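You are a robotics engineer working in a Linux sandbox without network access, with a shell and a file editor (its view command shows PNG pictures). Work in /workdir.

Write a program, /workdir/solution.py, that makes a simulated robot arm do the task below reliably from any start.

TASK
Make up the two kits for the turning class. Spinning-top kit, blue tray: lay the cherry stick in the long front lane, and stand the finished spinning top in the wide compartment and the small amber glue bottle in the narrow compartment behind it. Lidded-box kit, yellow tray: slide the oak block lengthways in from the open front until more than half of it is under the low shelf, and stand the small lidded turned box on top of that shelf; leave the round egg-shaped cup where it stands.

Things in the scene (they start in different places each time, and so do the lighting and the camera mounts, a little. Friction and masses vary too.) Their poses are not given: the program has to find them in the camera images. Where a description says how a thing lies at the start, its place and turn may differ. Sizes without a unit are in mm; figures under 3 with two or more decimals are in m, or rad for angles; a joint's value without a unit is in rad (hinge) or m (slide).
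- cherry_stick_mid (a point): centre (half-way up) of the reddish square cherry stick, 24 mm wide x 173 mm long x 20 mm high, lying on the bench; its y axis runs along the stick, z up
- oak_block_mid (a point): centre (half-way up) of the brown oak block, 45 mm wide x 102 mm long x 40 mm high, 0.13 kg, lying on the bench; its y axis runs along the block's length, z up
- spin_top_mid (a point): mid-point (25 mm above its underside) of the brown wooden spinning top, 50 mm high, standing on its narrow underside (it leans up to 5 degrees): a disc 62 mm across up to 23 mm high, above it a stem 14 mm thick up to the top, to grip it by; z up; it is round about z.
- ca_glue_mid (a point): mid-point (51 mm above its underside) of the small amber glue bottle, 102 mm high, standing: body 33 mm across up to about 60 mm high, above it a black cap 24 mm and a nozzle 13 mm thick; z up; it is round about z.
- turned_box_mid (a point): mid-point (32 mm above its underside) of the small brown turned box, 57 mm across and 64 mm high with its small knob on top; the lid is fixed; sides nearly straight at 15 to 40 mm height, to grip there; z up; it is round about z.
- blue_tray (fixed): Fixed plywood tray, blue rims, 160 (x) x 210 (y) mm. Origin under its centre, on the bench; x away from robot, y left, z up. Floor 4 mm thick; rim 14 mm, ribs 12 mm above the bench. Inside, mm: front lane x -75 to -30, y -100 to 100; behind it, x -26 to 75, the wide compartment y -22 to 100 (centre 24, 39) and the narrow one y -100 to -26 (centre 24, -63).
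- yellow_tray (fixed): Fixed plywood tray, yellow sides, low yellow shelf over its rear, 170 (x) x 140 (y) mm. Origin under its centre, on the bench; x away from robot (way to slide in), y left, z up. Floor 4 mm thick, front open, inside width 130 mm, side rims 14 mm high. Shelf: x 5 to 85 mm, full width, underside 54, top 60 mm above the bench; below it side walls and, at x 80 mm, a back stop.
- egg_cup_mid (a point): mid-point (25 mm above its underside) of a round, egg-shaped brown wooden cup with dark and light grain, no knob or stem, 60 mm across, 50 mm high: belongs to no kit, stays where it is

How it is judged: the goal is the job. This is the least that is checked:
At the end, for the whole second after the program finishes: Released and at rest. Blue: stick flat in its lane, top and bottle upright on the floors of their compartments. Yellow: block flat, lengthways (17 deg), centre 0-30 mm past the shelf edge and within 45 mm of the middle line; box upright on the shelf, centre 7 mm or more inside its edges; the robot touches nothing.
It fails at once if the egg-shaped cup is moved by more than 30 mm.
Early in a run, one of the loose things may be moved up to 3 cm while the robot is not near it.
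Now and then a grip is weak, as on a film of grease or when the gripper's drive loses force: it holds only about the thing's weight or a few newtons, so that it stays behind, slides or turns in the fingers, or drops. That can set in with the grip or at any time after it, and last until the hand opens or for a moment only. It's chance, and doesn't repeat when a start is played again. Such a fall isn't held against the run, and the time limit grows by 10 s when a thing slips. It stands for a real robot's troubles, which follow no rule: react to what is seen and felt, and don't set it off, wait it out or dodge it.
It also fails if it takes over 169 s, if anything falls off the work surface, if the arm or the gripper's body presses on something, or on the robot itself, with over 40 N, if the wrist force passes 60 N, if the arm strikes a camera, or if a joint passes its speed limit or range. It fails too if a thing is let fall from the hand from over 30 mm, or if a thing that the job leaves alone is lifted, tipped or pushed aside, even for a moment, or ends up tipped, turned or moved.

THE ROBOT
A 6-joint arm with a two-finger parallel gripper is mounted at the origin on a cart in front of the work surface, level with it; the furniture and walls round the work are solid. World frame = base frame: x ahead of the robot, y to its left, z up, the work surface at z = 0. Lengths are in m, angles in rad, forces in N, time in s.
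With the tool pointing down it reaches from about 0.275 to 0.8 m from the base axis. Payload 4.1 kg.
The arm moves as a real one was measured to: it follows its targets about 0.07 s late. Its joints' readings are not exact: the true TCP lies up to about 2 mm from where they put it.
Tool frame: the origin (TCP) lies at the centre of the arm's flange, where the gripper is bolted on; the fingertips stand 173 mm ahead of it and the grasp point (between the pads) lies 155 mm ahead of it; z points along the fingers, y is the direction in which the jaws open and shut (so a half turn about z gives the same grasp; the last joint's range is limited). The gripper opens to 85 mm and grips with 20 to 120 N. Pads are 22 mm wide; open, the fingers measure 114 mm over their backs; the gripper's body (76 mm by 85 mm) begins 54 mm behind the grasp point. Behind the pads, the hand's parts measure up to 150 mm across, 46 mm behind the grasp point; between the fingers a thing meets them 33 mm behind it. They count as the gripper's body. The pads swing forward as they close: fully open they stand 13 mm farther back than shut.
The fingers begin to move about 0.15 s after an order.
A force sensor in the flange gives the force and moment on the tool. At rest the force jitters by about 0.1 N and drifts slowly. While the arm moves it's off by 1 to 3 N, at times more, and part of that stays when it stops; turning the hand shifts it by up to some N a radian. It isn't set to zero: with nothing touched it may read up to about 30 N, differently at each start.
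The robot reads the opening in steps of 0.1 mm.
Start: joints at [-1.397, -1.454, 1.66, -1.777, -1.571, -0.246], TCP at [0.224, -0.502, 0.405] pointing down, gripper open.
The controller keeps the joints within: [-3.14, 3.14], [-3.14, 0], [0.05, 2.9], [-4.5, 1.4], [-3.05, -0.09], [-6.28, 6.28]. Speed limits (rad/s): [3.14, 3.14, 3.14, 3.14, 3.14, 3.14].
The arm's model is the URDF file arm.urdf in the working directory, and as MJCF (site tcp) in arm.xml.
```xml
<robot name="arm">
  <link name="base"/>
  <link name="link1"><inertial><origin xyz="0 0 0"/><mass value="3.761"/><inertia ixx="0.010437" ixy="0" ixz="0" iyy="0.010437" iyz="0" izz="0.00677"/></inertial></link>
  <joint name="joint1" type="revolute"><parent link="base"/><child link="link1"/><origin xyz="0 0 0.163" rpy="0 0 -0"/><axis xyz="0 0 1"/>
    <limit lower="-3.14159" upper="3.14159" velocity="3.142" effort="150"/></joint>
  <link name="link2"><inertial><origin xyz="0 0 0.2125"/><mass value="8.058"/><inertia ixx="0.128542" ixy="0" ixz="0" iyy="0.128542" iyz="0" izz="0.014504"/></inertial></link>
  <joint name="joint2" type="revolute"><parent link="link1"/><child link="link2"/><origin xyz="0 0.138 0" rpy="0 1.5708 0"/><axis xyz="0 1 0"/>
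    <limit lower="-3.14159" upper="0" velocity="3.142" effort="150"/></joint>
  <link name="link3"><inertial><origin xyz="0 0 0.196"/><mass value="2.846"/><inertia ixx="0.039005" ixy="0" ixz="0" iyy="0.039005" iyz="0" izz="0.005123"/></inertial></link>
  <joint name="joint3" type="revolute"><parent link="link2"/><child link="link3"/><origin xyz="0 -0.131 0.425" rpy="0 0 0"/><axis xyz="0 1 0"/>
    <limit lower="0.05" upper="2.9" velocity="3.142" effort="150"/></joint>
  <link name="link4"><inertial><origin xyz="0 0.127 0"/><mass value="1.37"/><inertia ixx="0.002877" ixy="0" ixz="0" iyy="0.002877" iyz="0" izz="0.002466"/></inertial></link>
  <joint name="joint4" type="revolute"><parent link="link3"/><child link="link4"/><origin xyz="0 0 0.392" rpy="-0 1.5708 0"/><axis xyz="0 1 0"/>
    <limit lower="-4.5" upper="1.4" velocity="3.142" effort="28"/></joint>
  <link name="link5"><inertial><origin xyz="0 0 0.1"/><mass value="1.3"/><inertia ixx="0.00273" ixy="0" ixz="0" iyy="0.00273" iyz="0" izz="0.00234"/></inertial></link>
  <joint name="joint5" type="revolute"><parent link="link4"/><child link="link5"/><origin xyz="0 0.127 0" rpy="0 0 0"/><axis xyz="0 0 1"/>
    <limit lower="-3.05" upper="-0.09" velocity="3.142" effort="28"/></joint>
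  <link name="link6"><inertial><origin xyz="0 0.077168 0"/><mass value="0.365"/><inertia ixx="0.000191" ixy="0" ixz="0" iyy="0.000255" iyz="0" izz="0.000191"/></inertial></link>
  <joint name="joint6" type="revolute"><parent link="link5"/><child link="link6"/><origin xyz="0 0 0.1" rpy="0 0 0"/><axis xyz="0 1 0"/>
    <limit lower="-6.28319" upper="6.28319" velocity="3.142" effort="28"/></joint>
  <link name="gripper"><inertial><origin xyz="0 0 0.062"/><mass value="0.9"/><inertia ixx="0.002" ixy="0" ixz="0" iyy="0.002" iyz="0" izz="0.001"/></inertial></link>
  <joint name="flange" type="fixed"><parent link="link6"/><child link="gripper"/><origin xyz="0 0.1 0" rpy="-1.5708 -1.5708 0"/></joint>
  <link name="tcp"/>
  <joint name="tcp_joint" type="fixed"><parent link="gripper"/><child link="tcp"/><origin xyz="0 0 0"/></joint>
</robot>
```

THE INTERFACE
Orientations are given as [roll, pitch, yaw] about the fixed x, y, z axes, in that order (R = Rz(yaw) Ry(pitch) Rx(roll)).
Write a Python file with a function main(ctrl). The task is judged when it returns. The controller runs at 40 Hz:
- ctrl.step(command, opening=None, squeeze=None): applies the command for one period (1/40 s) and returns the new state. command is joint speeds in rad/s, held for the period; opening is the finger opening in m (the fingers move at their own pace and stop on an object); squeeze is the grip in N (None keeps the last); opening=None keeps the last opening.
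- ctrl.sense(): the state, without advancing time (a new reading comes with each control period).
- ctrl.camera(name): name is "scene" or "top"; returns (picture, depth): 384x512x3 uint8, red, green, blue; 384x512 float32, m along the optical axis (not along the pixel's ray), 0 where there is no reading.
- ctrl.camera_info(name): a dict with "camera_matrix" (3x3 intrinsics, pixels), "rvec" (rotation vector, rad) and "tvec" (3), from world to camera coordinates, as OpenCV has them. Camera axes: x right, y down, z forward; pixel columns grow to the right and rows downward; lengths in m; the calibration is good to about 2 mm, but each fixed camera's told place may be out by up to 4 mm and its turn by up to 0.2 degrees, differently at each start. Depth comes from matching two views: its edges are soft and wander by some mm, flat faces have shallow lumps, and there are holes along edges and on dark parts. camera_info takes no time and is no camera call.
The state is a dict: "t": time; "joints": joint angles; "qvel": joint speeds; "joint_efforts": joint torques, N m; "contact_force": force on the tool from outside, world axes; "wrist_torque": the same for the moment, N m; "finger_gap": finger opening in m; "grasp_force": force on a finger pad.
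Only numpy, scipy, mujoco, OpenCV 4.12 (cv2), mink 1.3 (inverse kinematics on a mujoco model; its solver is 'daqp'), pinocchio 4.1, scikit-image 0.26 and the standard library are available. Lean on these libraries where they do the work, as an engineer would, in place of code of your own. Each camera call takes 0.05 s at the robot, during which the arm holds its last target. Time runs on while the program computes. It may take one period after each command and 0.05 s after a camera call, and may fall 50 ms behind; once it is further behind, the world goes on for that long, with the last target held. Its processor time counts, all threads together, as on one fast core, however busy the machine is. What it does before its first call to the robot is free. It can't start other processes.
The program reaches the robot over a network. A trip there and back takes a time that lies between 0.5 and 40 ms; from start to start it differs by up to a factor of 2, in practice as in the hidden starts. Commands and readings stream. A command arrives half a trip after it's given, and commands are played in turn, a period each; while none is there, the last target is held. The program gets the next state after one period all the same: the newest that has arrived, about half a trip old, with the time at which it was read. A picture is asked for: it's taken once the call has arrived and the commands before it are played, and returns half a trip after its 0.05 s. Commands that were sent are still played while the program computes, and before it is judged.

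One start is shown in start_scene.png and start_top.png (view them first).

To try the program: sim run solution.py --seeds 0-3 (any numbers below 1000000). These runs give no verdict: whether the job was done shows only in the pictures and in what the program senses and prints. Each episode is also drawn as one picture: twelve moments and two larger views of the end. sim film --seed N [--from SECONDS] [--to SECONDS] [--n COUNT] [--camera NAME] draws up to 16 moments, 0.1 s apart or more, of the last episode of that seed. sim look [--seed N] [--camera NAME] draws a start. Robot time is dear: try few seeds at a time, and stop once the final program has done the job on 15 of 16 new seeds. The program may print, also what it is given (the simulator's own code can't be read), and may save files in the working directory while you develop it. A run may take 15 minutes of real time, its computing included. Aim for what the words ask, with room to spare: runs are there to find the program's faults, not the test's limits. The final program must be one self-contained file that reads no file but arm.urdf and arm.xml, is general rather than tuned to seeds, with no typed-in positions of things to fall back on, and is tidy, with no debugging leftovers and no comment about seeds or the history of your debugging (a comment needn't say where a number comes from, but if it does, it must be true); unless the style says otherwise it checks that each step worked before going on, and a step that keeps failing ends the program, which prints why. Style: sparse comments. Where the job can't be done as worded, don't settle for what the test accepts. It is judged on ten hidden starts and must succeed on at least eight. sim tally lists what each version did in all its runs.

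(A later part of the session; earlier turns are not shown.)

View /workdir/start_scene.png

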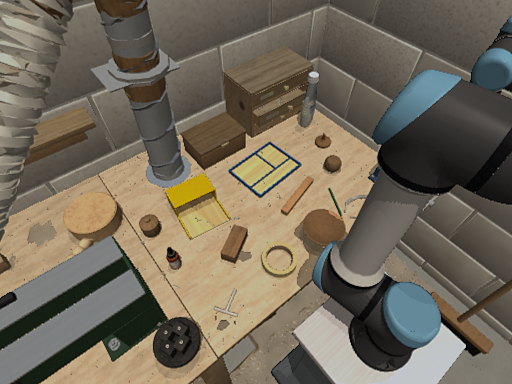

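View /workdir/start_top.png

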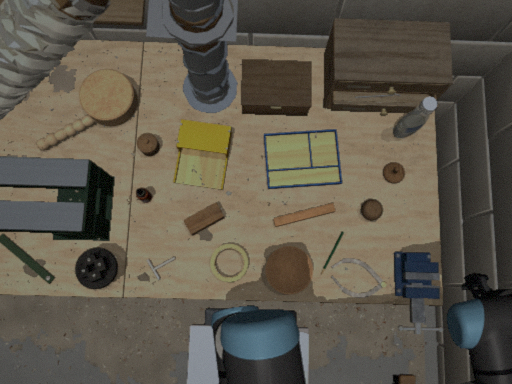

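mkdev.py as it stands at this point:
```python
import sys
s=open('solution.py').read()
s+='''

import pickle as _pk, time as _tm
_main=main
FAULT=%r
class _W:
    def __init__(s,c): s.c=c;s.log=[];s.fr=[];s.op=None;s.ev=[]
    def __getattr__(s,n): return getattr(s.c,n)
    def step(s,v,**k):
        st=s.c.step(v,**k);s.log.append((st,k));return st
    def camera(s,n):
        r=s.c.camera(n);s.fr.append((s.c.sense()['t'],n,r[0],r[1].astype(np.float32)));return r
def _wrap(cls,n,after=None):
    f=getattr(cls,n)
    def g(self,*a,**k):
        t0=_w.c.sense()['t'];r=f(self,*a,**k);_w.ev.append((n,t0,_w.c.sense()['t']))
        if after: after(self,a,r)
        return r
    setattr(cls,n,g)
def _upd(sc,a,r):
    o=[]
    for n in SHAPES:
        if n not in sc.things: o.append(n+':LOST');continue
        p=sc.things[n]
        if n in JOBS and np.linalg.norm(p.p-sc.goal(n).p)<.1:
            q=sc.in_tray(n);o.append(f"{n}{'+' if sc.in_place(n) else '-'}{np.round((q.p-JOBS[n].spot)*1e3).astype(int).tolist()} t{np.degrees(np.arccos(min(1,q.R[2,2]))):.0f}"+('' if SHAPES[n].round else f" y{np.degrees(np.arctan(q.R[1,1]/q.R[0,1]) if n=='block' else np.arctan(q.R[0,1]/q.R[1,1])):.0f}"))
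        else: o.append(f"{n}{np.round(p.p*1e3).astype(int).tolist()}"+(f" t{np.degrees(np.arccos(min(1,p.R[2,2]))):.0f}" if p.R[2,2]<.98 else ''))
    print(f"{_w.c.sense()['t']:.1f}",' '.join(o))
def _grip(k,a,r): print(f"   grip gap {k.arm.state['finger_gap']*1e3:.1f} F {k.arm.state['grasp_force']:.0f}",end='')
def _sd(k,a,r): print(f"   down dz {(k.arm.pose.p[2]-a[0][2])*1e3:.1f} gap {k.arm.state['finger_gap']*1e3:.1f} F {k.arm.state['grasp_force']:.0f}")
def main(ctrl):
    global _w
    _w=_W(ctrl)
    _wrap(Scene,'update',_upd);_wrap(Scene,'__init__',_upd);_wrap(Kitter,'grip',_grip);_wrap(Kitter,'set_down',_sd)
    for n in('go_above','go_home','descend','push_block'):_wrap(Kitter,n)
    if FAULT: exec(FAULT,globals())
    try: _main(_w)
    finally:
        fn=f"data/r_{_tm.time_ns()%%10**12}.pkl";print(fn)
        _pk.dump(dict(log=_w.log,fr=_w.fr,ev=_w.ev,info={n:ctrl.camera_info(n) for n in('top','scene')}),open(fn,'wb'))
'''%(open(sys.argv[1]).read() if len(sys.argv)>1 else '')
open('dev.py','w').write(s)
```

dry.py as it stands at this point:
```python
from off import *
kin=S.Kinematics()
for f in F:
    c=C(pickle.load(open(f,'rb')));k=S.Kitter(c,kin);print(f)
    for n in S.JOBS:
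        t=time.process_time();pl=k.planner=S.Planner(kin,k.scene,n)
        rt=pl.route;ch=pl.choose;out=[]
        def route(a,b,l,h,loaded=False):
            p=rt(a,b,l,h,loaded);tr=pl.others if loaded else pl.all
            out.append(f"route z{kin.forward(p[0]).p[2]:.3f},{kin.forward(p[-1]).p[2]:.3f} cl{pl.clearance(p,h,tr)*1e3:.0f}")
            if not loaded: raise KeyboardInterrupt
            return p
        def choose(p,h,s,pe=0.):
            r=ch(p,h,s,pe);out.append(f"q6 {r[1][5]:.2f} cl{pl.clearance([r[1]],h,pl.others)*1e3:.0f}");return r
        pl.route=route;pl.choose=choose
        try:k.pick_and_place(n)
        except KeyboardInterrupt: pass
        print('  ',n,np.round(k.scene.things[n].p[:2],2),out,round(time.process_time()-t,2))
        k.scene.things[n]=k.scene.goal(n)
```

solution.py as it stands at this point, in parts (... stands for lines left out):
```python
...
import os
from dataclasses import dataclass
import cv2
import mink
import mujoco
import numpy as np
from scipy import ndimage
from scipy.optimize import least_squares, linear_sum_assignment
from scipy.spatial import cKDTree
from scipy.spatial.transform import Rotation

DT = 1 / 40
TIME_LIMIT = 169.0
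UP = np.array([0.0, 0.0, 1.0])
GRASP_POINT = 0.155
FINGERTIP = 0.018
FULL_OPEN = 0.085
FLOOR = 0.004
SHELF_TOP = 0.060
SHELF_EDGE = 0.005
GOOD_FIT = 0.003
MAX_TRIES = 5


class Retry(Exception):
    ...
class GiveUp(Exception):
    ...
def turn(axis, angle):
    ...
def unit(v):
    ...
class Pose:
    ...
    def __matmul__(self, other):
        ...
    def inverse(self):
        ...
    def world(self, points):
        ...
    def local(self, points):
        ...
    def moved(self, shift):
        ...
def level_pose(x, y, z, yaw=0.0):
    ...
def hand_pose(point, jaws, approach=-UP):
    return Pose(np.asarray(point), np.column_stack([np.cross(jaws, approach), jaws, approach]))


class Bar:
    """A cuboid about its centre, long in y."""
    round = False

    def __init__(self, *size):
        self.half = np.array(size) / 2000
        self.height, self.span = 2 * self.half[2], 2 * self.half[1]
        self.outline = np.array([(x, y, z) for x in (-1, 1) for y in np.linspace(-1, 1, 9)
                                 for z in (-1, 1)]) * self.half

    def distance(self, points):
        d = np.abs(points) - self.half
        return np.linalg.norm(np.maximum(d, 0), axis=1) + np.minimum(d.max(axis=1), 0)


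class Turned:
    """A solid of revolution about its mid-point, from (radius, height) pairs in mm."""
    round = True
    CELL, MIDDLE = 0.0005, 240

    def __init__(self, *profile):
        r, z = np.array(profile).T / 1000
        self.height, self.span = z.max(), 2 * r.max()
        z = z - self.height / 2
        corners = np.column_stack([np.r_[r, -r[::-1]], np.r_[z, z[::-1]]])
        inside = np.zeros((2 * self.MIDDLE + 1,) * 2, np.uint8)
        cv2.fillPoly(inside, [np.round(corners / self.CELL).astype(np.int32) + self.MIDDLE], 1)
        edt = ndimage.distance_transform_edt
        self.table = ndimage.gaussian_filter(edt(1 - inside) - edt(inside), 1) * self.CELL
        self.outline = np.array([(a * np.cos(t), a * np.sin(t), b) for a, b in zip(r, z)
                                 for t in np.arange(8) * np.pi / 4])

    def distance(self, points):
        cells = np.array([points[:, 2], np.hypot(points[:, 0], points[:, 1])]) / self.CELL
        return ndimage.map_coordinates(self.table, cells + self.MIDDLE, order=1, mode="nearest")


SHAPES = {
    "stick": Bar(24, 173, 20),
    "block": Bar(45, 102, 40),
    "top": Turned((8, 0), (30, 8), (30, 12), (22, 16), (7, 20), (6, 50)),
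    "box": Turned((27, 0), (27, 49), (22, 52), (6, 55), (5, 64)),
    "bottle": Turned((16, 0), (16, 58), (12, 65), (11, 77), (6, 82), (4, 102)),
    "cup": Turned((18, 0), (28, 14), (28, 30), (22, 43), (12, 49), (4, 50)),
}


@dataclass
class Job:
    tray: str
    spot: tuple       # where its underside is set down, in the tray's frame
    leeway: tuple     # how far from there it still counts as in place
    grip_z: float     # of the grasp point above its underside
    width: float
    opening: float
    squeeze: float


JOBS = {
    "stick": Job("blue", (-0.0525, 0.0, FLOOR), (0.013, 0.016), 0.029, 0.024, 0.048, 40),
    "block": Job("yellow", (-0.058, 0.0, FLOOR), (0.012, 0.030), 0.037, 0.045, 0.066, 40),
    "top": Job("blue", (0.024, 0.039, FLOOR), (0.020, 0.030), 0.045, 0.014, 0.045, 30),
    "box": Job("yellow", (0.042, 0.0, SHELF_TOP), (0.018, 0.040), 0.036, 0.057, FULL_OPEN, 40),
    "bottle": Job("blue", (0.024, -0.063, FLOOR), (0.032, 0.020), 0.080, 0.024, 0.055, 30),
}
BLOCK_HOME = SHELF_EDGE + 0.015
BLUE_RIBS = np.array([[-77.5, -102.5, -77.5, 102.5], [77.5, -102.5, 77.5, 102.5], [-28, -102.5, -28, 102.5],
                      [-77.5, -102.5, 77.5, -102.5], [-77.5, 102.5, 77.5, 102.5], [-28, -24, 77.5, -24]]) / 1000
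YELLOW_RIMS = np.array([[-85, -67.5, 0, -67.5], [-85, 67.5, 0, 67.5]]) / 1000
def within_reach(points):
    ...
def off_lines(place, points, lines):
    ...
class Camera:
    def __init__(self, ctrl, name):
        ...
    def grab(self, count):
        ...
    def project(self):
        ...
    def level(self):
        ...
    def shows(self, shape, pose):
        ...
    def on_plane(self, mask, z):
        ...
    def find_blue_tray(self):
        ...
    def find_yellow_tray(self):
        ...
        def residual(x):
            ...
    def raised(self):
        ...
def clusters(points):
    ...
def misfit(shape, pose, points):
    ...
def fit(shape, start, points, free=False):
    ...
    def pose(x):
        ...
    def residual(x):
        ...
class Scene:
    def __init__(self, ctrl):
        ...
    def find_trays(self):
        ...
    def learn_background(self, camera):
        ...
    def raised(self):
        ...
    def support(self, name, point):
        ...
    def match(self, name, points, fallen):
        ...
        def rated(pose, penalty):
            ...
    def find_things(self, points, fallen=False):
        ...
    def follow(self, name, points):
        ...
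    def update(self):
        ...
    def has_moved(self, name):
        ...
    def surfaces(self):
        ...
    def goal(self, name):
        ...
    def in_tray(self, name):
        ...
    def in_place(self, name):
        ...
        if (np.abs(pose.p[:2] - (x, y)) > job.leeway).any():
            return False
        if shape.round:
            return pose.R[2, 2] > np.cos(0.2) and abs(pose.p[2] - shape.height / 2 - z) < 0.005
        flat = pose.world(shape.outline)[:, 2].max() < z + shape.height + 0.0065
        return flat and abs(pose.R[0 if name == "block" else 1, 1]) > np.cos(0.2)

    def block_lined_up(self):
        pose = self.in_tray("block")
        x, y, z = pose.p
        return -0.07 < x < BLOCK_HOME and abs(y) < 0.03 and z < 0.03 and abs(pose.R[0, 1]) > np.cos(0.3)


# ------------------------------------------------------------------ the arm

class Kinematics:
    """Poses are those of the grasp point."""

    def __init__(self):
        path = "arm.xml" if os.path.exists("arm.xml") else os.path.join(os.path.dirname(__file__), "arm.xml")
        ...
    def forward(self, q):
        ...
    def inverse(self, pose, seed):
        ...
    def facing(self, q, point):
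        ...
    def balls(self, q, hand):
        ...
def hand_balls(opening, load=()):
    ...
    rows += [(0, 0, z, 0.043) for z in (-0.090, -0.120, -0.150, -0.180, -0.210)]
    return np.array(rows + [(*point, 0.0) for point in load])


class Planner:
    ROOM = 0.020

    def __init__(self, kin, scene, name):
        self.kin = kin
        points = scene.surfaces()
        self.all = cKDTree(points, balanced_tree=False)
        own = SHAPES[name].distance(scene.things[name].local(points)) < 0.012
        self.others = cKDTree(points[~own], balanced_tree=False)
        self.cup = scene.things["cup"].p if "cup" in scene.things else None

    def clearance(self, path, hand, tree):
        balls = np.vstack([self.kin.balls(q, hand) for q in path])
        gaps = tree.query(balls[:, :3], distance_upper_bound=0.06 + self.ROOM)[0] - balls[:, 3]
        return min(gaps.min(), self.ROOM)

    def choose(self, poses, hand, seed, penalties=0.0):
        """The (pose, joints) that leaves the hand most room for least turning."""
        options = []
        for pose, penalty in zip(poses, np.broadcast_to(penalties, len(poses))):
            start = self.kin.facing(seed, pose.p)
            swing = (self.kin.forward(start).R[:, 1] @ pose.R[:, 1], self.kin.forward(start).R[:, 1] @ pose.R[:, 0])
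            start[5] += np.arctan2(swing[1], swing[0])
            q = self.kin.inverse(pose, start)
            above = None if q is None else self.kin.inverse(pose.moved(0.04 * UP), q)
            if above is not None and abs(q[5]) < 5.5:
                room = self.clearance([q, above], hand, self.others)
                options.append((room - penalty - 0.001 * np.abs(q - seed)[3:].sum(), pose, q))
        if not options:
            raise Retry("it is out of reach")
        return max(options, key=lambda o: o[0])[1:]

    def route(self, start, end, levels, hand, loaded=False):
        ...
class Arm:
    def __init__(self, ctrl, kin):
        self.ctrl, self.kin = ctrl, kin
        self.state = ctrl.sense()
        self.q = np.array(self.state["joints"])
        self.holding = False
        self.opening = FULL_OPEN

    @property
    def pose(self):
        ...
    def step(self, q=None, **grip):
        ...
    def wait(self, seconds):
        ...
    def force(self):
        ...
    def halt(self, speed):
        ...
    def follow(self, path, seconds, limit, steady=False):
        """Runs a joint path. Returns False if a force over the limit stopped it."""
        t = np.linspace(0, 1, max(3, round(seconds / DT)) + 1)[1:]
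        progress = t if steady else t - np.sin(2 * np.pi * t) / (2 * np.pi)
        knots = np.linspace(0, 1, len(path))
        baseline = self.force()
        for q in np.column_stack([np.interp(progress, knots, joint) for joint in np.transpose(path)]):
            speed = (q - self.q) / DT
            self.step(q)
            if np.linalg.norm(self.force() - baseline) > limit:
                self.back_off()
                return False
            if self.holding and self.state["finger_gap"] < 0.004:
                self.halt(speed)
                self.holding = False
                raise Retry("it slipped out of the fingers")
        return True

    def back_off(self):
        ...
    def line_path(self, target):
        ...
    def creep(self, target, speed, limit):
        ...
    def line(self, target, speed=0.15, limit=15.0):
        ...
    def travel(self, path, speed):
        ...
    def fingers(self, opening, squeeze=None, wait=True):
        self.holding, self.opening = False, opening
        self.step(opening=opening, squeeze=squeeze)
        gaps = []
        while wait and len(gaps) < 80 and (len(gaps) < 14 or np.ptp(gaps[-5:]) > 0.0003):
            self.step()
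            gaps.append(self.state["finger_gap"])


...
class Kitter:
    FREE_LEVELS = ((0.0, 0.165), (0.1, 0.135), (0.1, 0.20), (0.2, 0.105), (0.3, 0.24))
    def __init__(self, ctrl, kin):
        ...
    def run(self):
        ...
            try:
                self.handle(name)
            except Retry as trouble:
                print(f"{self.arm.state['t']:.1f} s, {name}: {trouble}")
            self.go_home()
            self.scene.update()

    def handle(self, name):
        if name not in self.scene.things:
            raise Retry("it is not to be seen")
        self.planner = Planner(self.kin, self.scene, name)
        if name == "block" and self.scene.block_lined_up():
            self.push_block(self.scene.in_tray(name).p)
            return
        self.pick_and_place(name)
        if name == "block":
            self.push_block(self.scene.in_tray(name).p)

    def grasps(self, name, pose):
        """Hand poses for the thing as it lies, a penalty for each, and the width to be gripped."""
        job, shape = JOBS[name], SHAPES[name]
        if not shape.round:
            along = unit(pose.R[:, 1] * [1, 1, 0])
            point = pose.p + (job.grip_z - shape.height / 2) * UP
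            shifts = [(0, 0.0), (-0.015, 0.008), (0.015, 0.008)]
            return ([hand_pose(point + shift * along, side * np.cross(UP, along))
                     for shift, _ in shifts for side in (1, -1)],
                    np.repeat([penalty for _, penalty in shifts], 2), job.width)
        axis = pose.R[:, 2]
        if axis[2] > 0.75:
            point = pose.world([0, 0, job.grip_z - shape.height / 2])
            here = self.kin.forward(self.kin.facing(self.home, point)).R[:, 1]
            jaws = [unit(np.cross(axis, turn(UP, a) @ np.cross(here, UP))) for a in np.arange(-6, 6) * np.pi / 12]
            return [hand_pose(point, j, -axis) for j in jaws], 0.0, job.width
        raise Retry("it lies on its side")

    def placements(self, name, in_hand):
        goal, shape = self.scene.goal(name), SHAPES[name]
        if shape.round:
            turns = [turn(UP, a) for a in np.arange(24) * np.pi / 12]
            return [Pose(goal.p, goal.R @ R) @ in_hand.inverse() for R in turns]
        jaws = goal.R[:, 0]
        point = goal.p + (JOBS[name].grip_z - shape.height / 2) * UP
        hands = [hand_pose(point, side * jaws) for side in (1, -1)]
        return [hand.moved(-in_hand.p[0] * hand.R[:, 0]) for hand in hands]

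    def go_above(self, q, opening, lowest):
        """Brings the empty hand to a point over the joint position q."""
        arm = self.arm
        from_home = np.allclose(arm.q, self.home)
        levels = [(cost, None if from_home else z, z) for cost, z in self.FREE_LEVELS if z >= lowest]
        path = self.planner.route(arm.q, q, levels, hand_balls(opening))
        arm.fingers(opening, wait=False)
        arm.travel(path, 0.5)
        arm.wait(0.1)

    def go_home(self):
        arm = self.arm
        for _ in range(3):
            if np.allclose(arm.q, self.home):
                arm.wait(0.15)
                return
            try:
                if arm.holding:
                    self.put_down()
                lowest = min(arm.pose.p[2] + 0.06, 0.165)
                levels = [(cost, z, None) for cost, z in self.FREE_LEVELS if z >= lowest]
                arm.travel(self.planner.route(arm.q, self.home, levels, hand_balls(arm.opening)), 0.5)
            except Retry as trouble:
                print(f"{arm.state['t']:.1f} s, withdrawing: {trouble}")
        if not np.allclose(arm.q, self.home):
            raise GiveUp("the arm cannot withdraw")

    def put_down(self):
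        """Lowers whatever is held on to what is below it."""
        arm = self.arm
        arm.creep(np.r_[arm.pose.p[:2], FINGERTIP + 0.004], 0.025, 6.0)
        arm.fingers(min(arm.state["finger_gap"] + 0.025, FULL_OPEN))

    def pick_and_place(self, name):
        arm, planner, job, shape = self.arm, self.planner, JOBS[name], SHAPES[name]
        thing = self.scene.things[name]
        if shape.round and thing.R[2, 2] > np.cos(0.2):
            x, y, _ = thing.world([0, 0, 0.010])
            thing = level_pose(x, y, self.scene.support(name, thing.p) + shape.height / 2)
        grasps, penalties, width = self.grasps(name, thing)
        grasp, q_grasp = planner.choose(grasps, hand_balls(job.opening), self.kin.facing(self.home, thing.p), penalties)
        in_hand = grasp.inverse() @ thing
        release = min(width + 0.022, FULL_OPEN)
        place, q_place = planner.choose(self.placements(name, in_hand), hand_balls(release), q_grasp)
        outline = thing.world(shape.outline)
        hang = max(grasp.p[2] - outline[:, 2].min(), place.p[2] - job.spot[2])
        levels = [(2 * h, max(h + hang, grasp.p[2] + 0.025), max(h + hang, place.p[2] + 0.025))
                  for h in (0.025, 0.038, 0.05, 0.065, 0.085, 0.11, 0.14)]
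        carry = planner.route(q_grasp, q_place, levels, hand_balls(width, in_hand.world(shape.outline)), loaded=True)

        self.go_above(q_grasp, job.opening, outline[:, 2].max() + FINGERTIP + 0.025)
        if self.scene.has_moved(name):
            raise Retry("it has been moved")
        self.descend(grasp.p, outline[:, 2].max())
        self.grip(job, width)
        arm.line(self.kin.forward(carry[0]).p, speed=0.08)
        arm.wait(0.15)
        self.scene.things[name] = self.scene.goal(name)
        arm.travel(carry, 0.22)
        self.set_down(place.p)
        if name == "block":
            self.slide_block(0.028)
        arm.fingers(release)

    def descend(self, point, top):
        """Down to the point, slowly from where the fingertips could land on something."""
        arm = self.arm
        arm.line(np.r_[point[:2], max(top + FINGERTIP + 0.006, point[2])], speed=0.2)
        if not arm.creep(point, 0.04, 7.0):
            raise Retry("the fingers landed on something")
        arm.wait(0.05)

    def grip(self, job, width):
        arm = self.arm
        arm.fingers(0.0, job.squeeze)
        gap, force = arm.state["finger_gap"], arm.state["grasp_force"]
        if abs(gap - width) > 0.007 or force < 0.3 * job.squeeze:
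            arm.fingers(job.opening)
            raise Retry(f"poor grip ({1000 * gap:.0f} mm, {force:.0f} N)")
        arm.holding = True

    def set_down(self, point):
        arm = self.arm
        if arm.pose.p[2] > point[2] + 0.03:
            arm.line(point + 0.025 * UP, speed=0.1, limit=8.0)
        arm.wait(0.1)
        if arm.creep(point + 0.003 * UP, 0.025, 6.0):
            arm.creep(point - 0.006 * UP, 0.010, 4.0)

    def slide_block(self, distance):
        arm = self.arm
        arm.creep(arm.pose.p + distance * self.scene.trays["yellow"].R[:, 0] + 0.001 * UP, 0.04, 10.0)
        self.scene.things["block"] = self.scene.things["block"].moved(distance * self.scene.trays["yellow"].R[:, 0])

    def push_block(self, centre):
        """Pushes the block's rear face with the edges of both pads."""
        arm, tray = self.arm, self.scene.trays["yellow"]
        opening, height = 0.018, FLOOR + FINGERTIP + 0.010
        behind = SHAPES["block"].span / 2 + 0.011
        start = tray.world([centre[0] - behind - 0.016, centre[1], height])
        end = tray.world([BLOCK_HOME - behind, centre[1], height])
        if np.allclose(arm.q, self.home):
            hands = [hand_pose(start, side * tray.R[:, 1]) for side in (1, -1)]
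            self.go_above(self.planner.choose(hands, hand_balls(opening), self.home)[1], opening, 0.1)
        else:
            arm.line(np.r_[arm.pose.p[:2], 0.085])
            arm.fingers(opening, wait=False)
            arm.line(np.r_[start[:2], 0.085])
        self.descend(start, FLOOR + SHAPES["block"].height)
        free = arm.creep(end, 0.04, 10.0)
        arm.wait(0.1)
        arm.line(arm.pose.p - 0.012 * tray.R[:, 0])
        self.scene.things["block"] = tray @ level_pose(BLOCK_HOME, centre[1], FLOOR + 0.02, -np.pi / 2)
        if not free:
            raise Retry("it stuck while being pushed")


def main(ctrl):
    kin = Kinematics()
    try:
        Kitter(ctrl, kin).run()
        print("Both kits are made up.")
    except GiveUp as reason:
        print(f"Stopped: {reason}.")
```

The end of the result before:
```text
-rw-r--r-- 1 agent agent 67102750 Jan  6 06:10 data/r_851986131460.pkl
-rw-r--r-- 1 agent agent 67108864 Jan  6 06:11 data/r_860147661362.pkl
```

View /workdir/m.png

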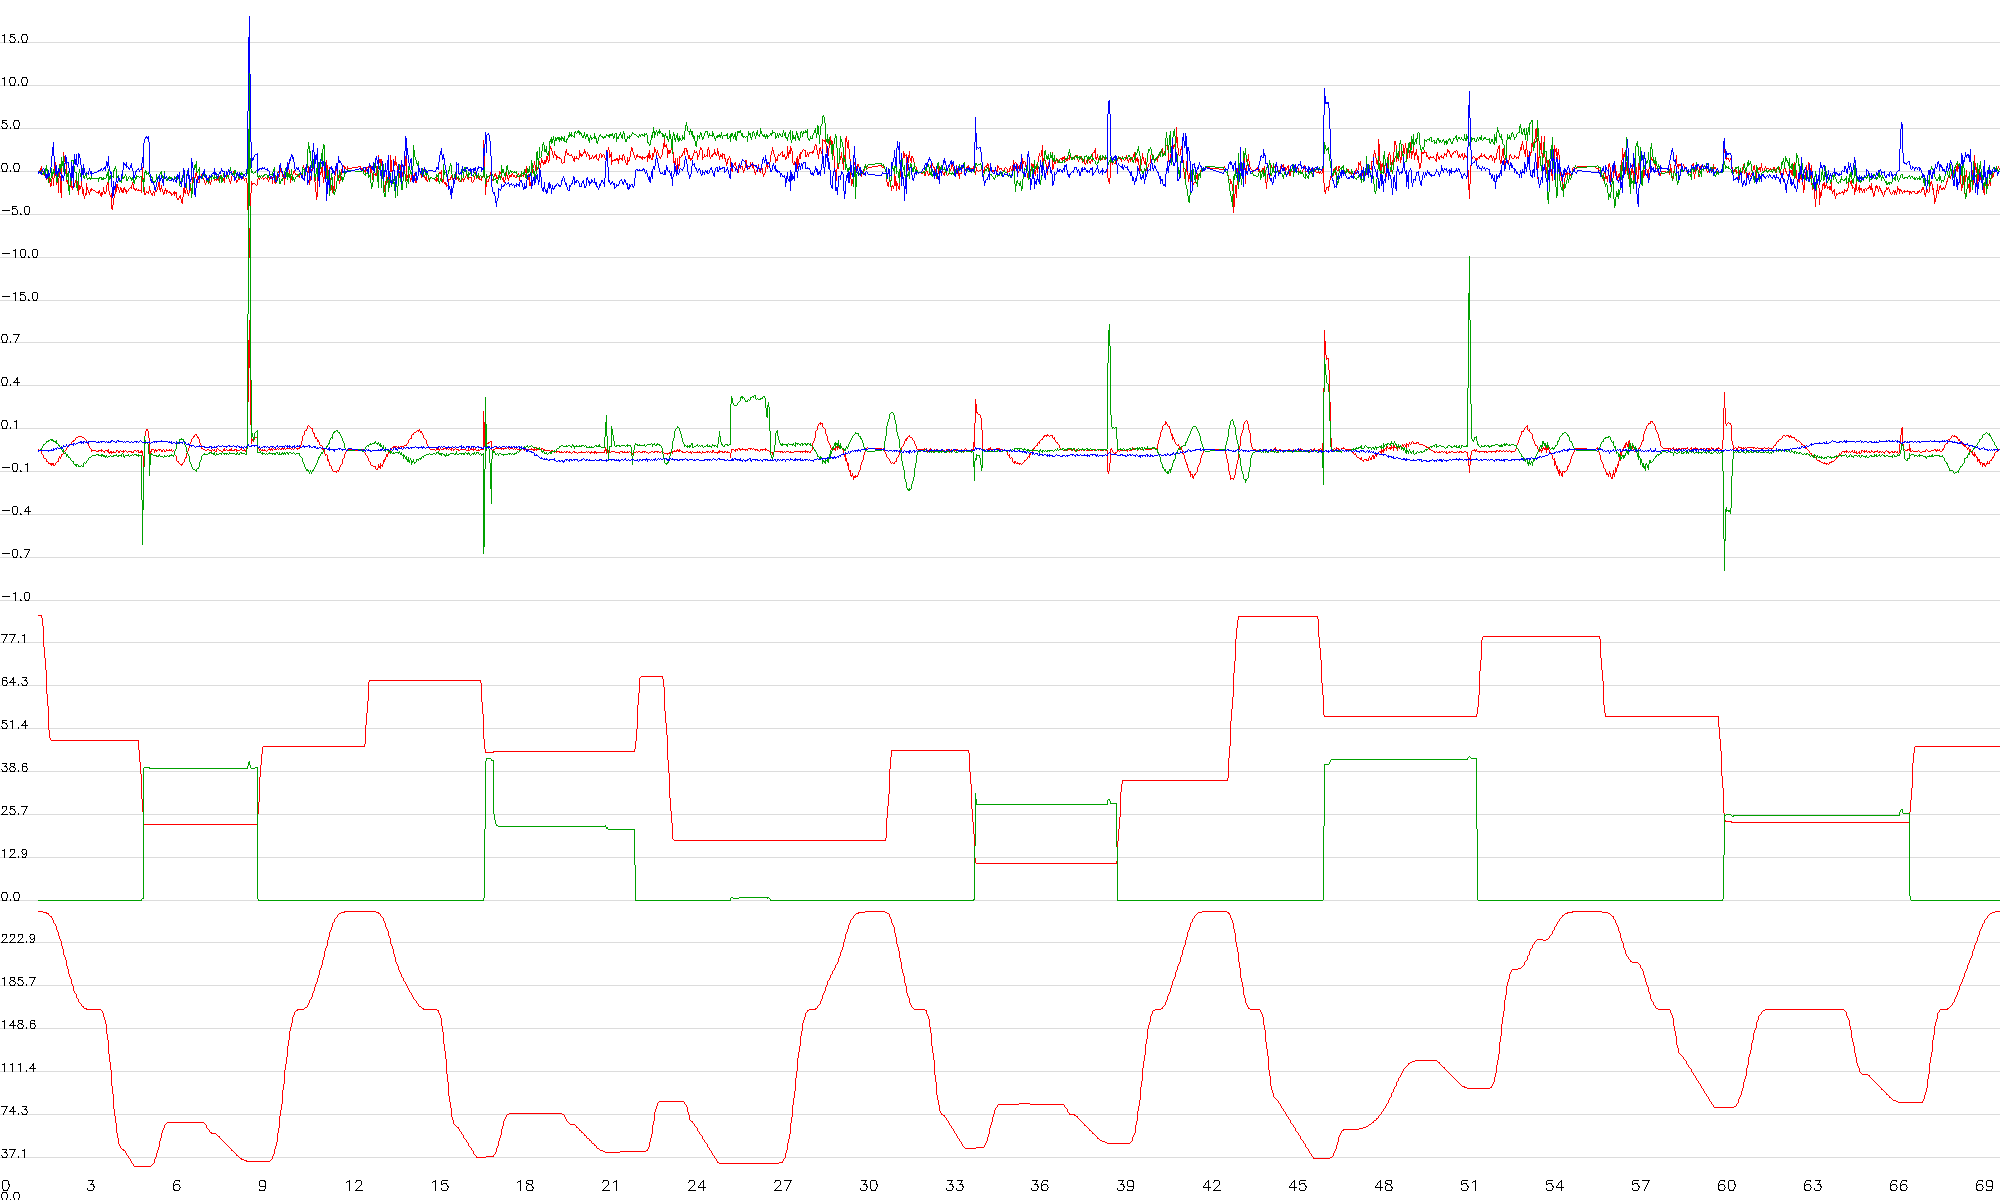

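```bash
cd /workdir; rm data/r_*; python3 - <<'E'
s=open('solution.py').read()
def rep(a,b):
    global s
    assert s.count(a)==1,(s.count(a),a)
    s=s.replace(a,b)
def between(a,b,new):
    global s
    i=s.index(a);j=s.index(b,i);s=s[:i]+new+s[j:]
rep("(0.012, 0.030), 0.037","(0.012, 0.038), 0.037")
rep("0.045, 0.014, 0.045, 30","0.045, 0.012, 0.045, 30")
rep("0.036, 0.057, FULL_OPEN","0.036, 0.056, FULL_OPEN")
between("    def block_lined_up","\n\n# ---",'''    def block_lined_up(self):
        """Whether the block lies in the yellow tray such that a push will take it in."""
        pose = self.in_tray("block")
        x, y, z = pose.p
        begun = pose.world(SHAPES["block"].outline)[:, 0].max() > SHELF_EDGE
        straight = abs(pose.R[0, 1]) > np.cos(0.7 if begun else 0.2)
        return -0.07 < x < 0.04 and abs(y) < (0.05 if begun else 0.025) and z < 0.032 and straight
''')
rep('''    def __init__(self, kin, scene, name):
        self.kin = kin
''','''    def __init__(self, kin, home, scene, name):
        self.kin, self.home = kin, home
''')
rep("Planner(self.kin, self.scene, name)","Planner(self.kin, self.home, self.scene, name)")
rep('''        return min(gaps.min(), self.ROOM)
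''','''        over_bench = balls[:, 2] - balls[:, 3] + self.ROOM
        return min(gaps.min(), over_bench.min(), self.ROOM)
''')
between("            start = self.kin.facing(seed, pose.p)","            q = self.kin.inverse(pose, start)",'''            start = self.kin.facing(self.home, pose.p)
            start[5] = seed[5]
            jaws = self.kin.forward(start).R[:, 1]
            start[5] += np.arctan2(jaws @ pose.R[:, 0], jaws @ pose.R[:, 1])
''')
rep('''        self.holding = False
        self.opening = FULL_OPEN
''','''        self.opening = FULL_OPEN
        self.held_gap = None
''')
between('''            if self.holding and self.state''','''        return True''','''            if self.held_gap and abs(self.state["finger_gap"] - self.held_gap) > 0.004:
                self.halt(speed)
                self.wait(0.5)
                gap = self.state["finger_gap"]
                self.held_gap = gap if gap > 0.004 else None
                raise Retry("it slid in the fingers" if self.held_gap else "it slipped out of the fingers")
''')
rep("self.holding, self.opening = False, opening","self.held_gap, self.opening = None, opening")
rep("if arm.holding:","if arm.held_gap:")
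rep("arm.holding = True","arm.held_gap = gap")
between("    def handle(","    def go_above",'''    def handle(self, name):
        if name not in self.scene.things:
            raise Retry("it is not to be seen")
        self.planner = Planner(self.kin, self.home, self.scene, name)
        if name != "block" or not self.scene.block_lined_up():
            self.pick_and_place(name)
        if name == "block":
            self.push_block()

    def resting_pose(self, name):
        """The seen pose, with a lean that is too slight to matter taken out."""
        shape, pose = SHAPES[name], self.scene.things[name]
        if shape.round and pose.R[2, 2] > np.cos(0.2):
            x, y, _ = pose.world([0, 0, 0.010])
            return level_pose(x, y, self.scene.support(name, pose.p) + shape.height / 2)
        return pose

    def grasps(self, name, pose):
        """Hand poses for the thing as it lies, a penalty for each, and the width to be gripped."""
        job, shape = JOBS[name], SHAPES[name]
        rise = job.grip_z - shape.height / 2
        axis = pose.R[:, 2 if shape.round else 1]
        if shape.round and axis[2] > 0.75:
            jaws = [unit(np.cross(axis, [np.cos(a), np.sin(a), 0])) for a in np.arange(24) * np.pi / 12]
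            return [hand_pose(pose.p + rise * axis, j, -axis) for j in jaws], 0.0, job.width
        if name == "top" or abs(axis[2]) > 0.75:
            raise Retry("it lies in a way that the hand cannot right")
        jaws = unit(np.cross(UP, axis))
        down = np.cross(jaws, axis)
        if shape.round:
            # Toppled: lean the hand towards its head, so that it leans the other way once it stands.
            point, width = pose.p + (0.030 - shape.height / 2) * axis, shape.span
            leans = [(np.cos(a) * down - np.sin(a) * axis, p) for a, p in ((0.75, 0.0), (0.55, 0.005))]
            options = [(point - 0.009 * approach, approach, penalty) for approach, penalty in leans]
        else:
            point, width = pose.p - rise * down, job.width
            options = [(point + shift * axis, down, abs(shift) / 2) for shift in (0, -0.02, 0.02)]
        return ([hand_pose(point, side * jaws, approach) for point, approach, _ in options for side in (1, -1)],
                np.repeat([penalty for *_, penalty in options], 2), width)

    def placements(self, name, in_hand):
        goal, shape = self.scene.goal(name), SHAPES[name]
        if shape.round:
            return [Pose(goal.p, turn(UP, a)) @ in_hand.inverse() for a in np.arange(24) * np.pi / 12]
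        point = goal.p + (JOBS[name].grip_z - shape.height / 2) * UP
        hands = [hand_pose(point, side * goal.R[:, 0]) for side in (1, -1)]
        return [hand.moved(-in_hand.p[0] * hand.R[:, 0]) for hand in hands]

''')
between("    def put_down(","def main",'''    def put_down(self):
        """Lowers whatever is held on to what is below it."""
        arm = self.arm
        arm.creep(np.r_[arm.pose.p[:2], FINGERTIP + 0.006], 0.018, 5.0)
        self.release()

    def pick_and_place(self, name):
        arm, planner, job, shape = self.arm, self.planner, JOBS[name], SHAPES[name]
        thing = self.resting_pose(name)
        grasps, penalties, width = self.grasps(name, thing)
        opening = min(job.opening + width - job.width, FULL_OPEN)
        seed = self.kin.facing(self.home, thing.p)
        grasp, q_grasp = planner.choose(grasps, hand_balls(opening), seed, penalties)
        in_hand = grasp.inverse() @ thing
        place, q_place = planner.choose(self.placements(name, in_hand), hand_balls(width + LET_GO), q_grasp)
        outline = thing.world(shape.outline)
        top = outline[:, 2].max()
        hang = max(grasp.p[2] - outline[:, 2].min(), place.p[2] - job.spot[2])
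        levels = [(2 * h, max(h + hang, grasp.p[2] + 0.025), max(h + hang, place.p[2] + 0.025))
                  for h in (0.025, 0.038, 0.05, 0.065, 0.085, 0.11, 0.14)]
        carry = planner.route(q_grasp, q_place, levels, hand_balls(width, in_hand.world(shape.outline)), loaded=True)

        self.go_above(q_grasp, opening, top + FINGERTIP + 0.025)
        self.descend(name, grasp.p, top)
        self.grip(width, job.squeeze)
        arm.line(self.kin.forward(carry[0]).p, speed=0.07)
        arm.wait(0.15)
        arm.travel(carry, 0.16)
        self.set_down(place.p)
        self.release()
        self.scene.things[name] = self.scene.goal(name)

    def descend(self, name, point, top):
        """Down to the point, slowly from where the fingertips could land on the thing."""
        arm = self.arm
        if self.scene.has_moved(name):
            raise Retry("it is not where it was expected")
        arm.line(np.r_[point[:2], max(top + FINGERTIP + 0.004, point[2])], speed=0.2)
        if not arm.creep(point, 0.028, 6.0):
            raise Retry("the fingers landed on something")
        arm.wait(0.05)

    def grip(self, width, squeeze):
        arm = self.arm
        opening = arm.opening
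        arm.fingers(0.0, squeeze)
        gap, force = arm.state["finger_gap"], arm.state["grasp_force"]
        if abs(gap - width) > 0.007 or force < 0.3 * squeeze:
            arm.fingers(opening)
            raise Retry(f"poor grip ({1000 * gap:.0f} mm, {force:.0f} N)")
        arm.held_gap = gap

    def set_down(self, point):
        arm = self.arm
        if arm.pose.p[2] > point[2] + 0.03:
            arm.line(point + 0.025 * UP, speed=0.07, limit=7.0)
        arm.wait(0.1)
        if arm.creep(point + 0.003 * UP, 0.016, 5.0) and arm.creep(point - 0.008 * UP, 0.008, 4.0):
            print(f"{arm.state['t']:.1f} s: let go at full depth without feeling the surface")

    def release(self):
        arm = self.arm
        arm.fingers(min(arm.held_gap + LET_GO, FULL_OPEN))
        approach = arm.pose.R[:, 2]
        if approach[2] > -0.9:
            arm.line(arm.pose.p - 0.05 * approach, speed=0.08)

    def push_block(self):
        """Pushes the block's rear face with the edges of both pads."""
        arm, tray, shape = self.arm, self.scene.trays["yellow"], SHAPES["block"]
        block = self.scene.in_tray("block")
        opening, half_pad, height = 0.018, 0.011, FLOOR + FINGERTIP + 0.010
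        rear = block.world(shape.outline)[:, 0].min()
        side = np.clip(block.p[1], -0.03, 0.03)
        start = tray.world([rear - half_pad - 0.014, side, height])
        end = tray.world([BLOCK_HOME - shape.span / 2 - half_pad, side, height])
        if np.allclose(arm.q, self.home):
            hands = [hand_pose(start, sign * tray.R[:, 1]) for sign in (1, -1)]
            self.go_above(self.planner.choose(hands, hand_balls(opening), self.home)[1], opening, 0.1)
        else:
            arm.line(np.r_[arm.pose.p[:2], 0.085])
            arm.fingers(opening, wait=False)
            arm.line(np.r_[start[:2], 0.085])
        self.descend("block", start, FLOOR + shape.height)
        free = arm.creep(end, 0.03, 8.0)
        arm.wait(0.1)
        arm.line(arm.pose.p - 0.012 * tray.R[:, 0])
        if not free:
            raise Retry("it stuck while being pushed")
        self.scene.things["block"] = tray @ level_pose(BLOCK_HOME, side, FLOOR + shape.height / 2, -np.pi / 2)


''')
rep("FLOOR = 0.004\n","LET_GO = 0.022\nFLOOR = 0.004\n")
open('solution.py','w').write(s)
s=open('mkdev.py').read()
s=s.replace("r[0],r[1].astype(np.float32)));return r","r[0],(r[1]*1e4).astype(np.uint16)));return r").replace("fr=_w.fr,","fr=_w.fr[:8]+_w.fr[8:][-52:],")
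open('mkdev.py','w').write(s)
E
sed -i 's/S.Planner(kin,k.scene,n)/S.Planner(kin,k.home,k.scene,n)/' dry.py; python3 dry.py | head -8; python3 mkdev.py; sim run dev.py --seeds 6-9
```

```text
data/c_1799214957754745588.pkl
   stick [ 0.46 -0.18] ['q6 1.12 cl20', 'q6 1.00 cl4', 'route z0.067,0.067 cl20', 'route z0.250,0.165 cl20'] 0.08
   block [0.48 0.13] ['q6 1.37 cl20', 'q6 0.07 cl16', 'route z0.075,0.075 cl20', 'route z0.250,0.165 cl20'] 0.08
   top [ 0.59 -0.39] ['q6 0.27 cl20', 'q6 0.24 cl20', 'route z0.083,0.083 cl20', 'route z0.250,0.165 cl20'] 0.16
   box [ 0.4  -0.33] ['q6 0.09 cl20', 'q6 0.01 cl16', 'route z0.086,0.121 cl16', 'route z0.250,0.165 cl20'] 0.43
   bottle [0.58 0.3 ] ['q6 1.31 cl20', 'q6 1.41 cl20', 'route z0.165,0.165 cl20', 'route z0.250,0.165 cl20'] 0.3
data/c_1799214957924374769.pkl
   stick [0.45 0.09] ['q6 1.51 cl20', 'q6 1.07 cl6', 'route z0.067,0.067 cl20', 'route z0.250,0.165 cl20'] 0.09
seed 6: ran (93.63 s, 1.63 s of it while the program computed)
  peaks (forces smoothed over 0.04 s; joint_speed as a share of its limit): {'wrist_N': 11.68, 'joint_speed': 0.6}
  printed:
    1.2 stick[461, -110, 10] block[470, 77, 20] top[410, 301, 24] box[573, 301, 32] bottle[409, -408, 51] cup[589, -318, 25]
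       grip gap 22.8 F 406.7 s, stick: it slipped out of the fingers
    10.5 stick[441, -120, 10] block[469, 75, 20] top[409, 301, 24] box[573, 301, 32] bottle[410, -408, 51] cup[589, -318, 25]
       grip gap 22.8 F 40   down dz 0.4 gap 22.8 F 40
    24.8 stick+[-1, 2, 10] t0 y-1 block[469, 75, 20] top[409, 300, 24] box[573, 302, 32] bottle[409, -408, 51] cup[589, -317, 25]
       grip gap 44.2 F 41   down dz 0.8 gap 44.2 F 41
    46.7 stick+[-1, 2, 10] t0 y-1 block+[75, 2, 20] t0 y0 top[410, 301, 24] box[572, 302, 32] bottle[410, -408, 51] cup[588, -318, 25]
       grip gap 10.6 F 29   down dz 0.2 gap 10.6 F 29
    62.0 stick+[-1, 1, 10] t0 y-1 block+[75, 1, 20] t0 y-1 top+[2, -1, 24] t4 box[572, 301, 32] bottle[411, -407, 51] cup[589, -317, 25]
       grip gap 54.9 F 43   down dz 0.5 gap 54.9 F 42
    77.7 stick+[-1, 2, 10] t0 y-1 block+[76, 1, 20] t0 y-0 top+[1, 0, 23] t4 box+[-2, -1, 32] t0 bottle[409, -408, 51] cup[589, -317, 25]
       grip gap 23.2 F 26   down dz 0.1 gap 23.2 F 26
    92.2 stick+[-1, 2, 10] t0 y-1 block+[76, 1, 20] t0 y-0 top+[1, -2, 24] t2 box+[-2, -1, 32] t0 bottle+[0, 3, 51] t0 cup[588, -318, 25]
    Both kits are made up.
    data/r_189990972132.pkl
seed 7: ran (92.54 s, 1.97 s of it while the program computed)
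  peaks (forces smoothed over 0.04 s; joint_speed as a share of its limit): {'wrist_N': 59.13, 'joint_speed': 0.55}
  printed:
    1.3 stick[436, 107, 10] block[438, -171, 20] top[396, 236, 25] box[579, 316, 32] bottle[428, -343, 51] cup[584, -299, 25]
       grip gap 22.8 F 40   down dz 0.3 gap 22.8 F 39
    15.3 stick+[-4, -3, 10] t0 y-0 block[440, -171, 20] top[397, 236, 25] box[603, 325, 32] bottle[428, -342, 51] cup[585, -299, 25]
       grip gap 44.2 F 42   down dz -3.5 gap 44.8 F 17
    36.1 stick+[-5, -2, 10] t0 y0 block+[73, 0, 20] t0 y1 top[396, 235, 24] box[603, 325, 32] bottle[429, -343, 51] cup[585, -298, 25]
       grip gap 10.9 F 29   down dz -0.2 gap 10.9 F 29
    52.1 stick+[-4, -2, 10] t0 y-1 block+[73, 0, 20] t0 y2 top+[-1, 0, 25] t6 box[603, 325, 32] bottle[428, -343, 51] cup[584, -299, 25]
       grip gap 55.1 F 4259.3 s, box: it slipped out of the fingers
    59.6 s, withdrawing: the hand met something
    63.4 stick+[-5, -2, 10] t0 y-0 block+[72, 0, 20] t0 y0 top+[-1, -1, 24] t8 box[598, 322, 32] bottle[429, -343, 51] cup[584, -298, 25]
       grip gap 55.1 F 42   down dz 0.5 gap 55.1 F 42
    78.3 stick+[-4, 0, 10] t0 y-1 block+[73, 1, 20] t0 y1 top+[-1, -2, 25] t7 box+[-6, -2, 32] t0 bottle[428, -343, 51] cup[584, -298, 25]
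       grip gap 23.6 F 26   down dz 0.2 gap 23.5 F 26
    91.1 stick+[-5, 0, 10] t0 y-0 block+[73, 1, 20] t0 y2 top+[-2, -2, 25] t7 box+[-6, -1, 32] t0 bottle+[-3, -1, 51] t0 cup[585, -298, 25]
    Both kits are made up.
    data/r_208990560678.pkl
seed 8: ran (30.95 s, 0.57 s of it while the program computed)
  peaks (forces smoothed over 0.04 s; joint_speed as a share of its limit): {'wrist_N': 52.79, 'joint_speed': 0.5}
  printed:
    0.8 stick[464, 119, 10] block[423, -139, 20] top[555, -366, 24] box[413, -348, 32] bottle[606, 379, 51] cup[413, 281, 25]
    3.9 s, stick: it is not where it was expected
    7.4 stick[482, 126, 10] block[424, -139, 20] top[555, -365, 24] box[413, -348, 32] bottle[605, 381, 51] cup[412, 281, 25]
       grip gap 22.8 F 4013.7 s, stick: it slipped out of the fingers
    17.9 stick[480, 125, 10] block[424, -139, 20] top[555, -365, 25] box[413, -348, 32] bottle[606, 380, 51] cup[412, 282, 25]
       grip gap 22.8 F 40   down dz -6.4 gap 23.8 F 9
    29.0 s, withdrawing: the hand met something
    29.3 s, withdrawing: the hand met something
    29.6 s, withdrawing: the hand met something
    Stopped: the arm cannot withdraw.
    data/r_114599047325.pkl
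seed 9: ran (105.65 s, 1.81 s of it while the program computed)
  peaks (forces smoothed over 0.04 s; joint_speed as a share of its limit): {'wrist_N': 10.22, 'joint_speed': 0.59}
  printed:
    1.1 stick[479, -187, 10] block[467, 48, 20] top[517, -309, 23] box[596, -327, 32] bottle[420, 278, 51] cup[654, 297, 25]
    3.2 s, stick: it is not where it was expected
    5.8 stick[479, -187, 10] block[467, 47, 20] top[501, -290, 25] box[596, -326, 32] bottle[420, 277, 51] cup[654, 296, 25]
       grip gap 22.8 F 4010.9 s, stick: it slipped out of the fingers
    14.3 stick[478, -186, 10] block[467, 48, 20] top[504, -289, 24] box[596, -326, 32] bottle[420, 277, 51] cup[654, 297, 25]
       grip gap 22.8 F 40   down dz 0.3 gap 22.8 F 40
    26.8 stick+[-1, -2, 10] t0 y-2 block[467, 48, 20] top[505, -290, 24] box[596, -326, 32] bottle[420, 277, 51] cup[654, 296, 25]
       grip gap 44.2 F 42   down dz 0.5 gap 44.2 F 42
    49.0 stick+[-1, 2, 10] t0 y-2 block+[76, 1, 20] t0 y-1 top[504, -290, 24] box[596, -326, 32] bottle[420, 278, 51] cup[654, 297, 25]
       grip gap 10.9 F 29   down dz 0.3 gap 10.9 F 29
    62.2 stick+[-2, 2, 10] t0 y-2 block+[76, 2, 20] t0 y-0 top+[-1, 2, 24] t2 box[597, -326, 32] bottle[420, 278, 51] cup[654, 296, 25]
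       grip gap 55.0 F 4368.0 s, box: it slid in the fingers
    68.7 s, withdrawing: it slid in the fingers
    69.4 s, withdrawing: it slid in the fingers
    72.7 stick+[-1, 2, 10] t0 y-2 block+[76, 2, 20] t0 y2 top+[-1, 1, 25] t2 box[596, -326, 32] bottle[420, 277, 51] cup[654, 296, 25]
       grip gap 55.0 F 43   down dz 0.3 gap 55.0 F 42
    87.7 stick+[-2, -2, 10] t0 y-2 block+[76, 3, 20] t0 y1 top+[-1, 0, 24] t2 box+[-1, -1, 32] t0 bottle[420, 277, 51] cup[654, 297, 25]
       grip gap 23.0 F 26   down dz 0.5 gap 23.0 F 26
    104.2 stick+[-2, -1, 10] t0 y-1 block+[76, 2, 20] t0 y-1 top+[1, 2, 24] t4 box+[-1, -2, 32] t0 bottle+[-3, -1, 51] t0 cup[654, 296, 25]
    Both kits are made up.
    data/r_234261502327.pkl
seed 6 drawn, picture: /workdir/pics/film_18_6.png
seed 7 drawn, picture: /workdir/pics/film_18_7.png
seed 8 drawn, picture: /workdir/pics/film_18_8.png
seed 9 drawn, picture: /workdir/pics/film_18_9.png
4 run
```

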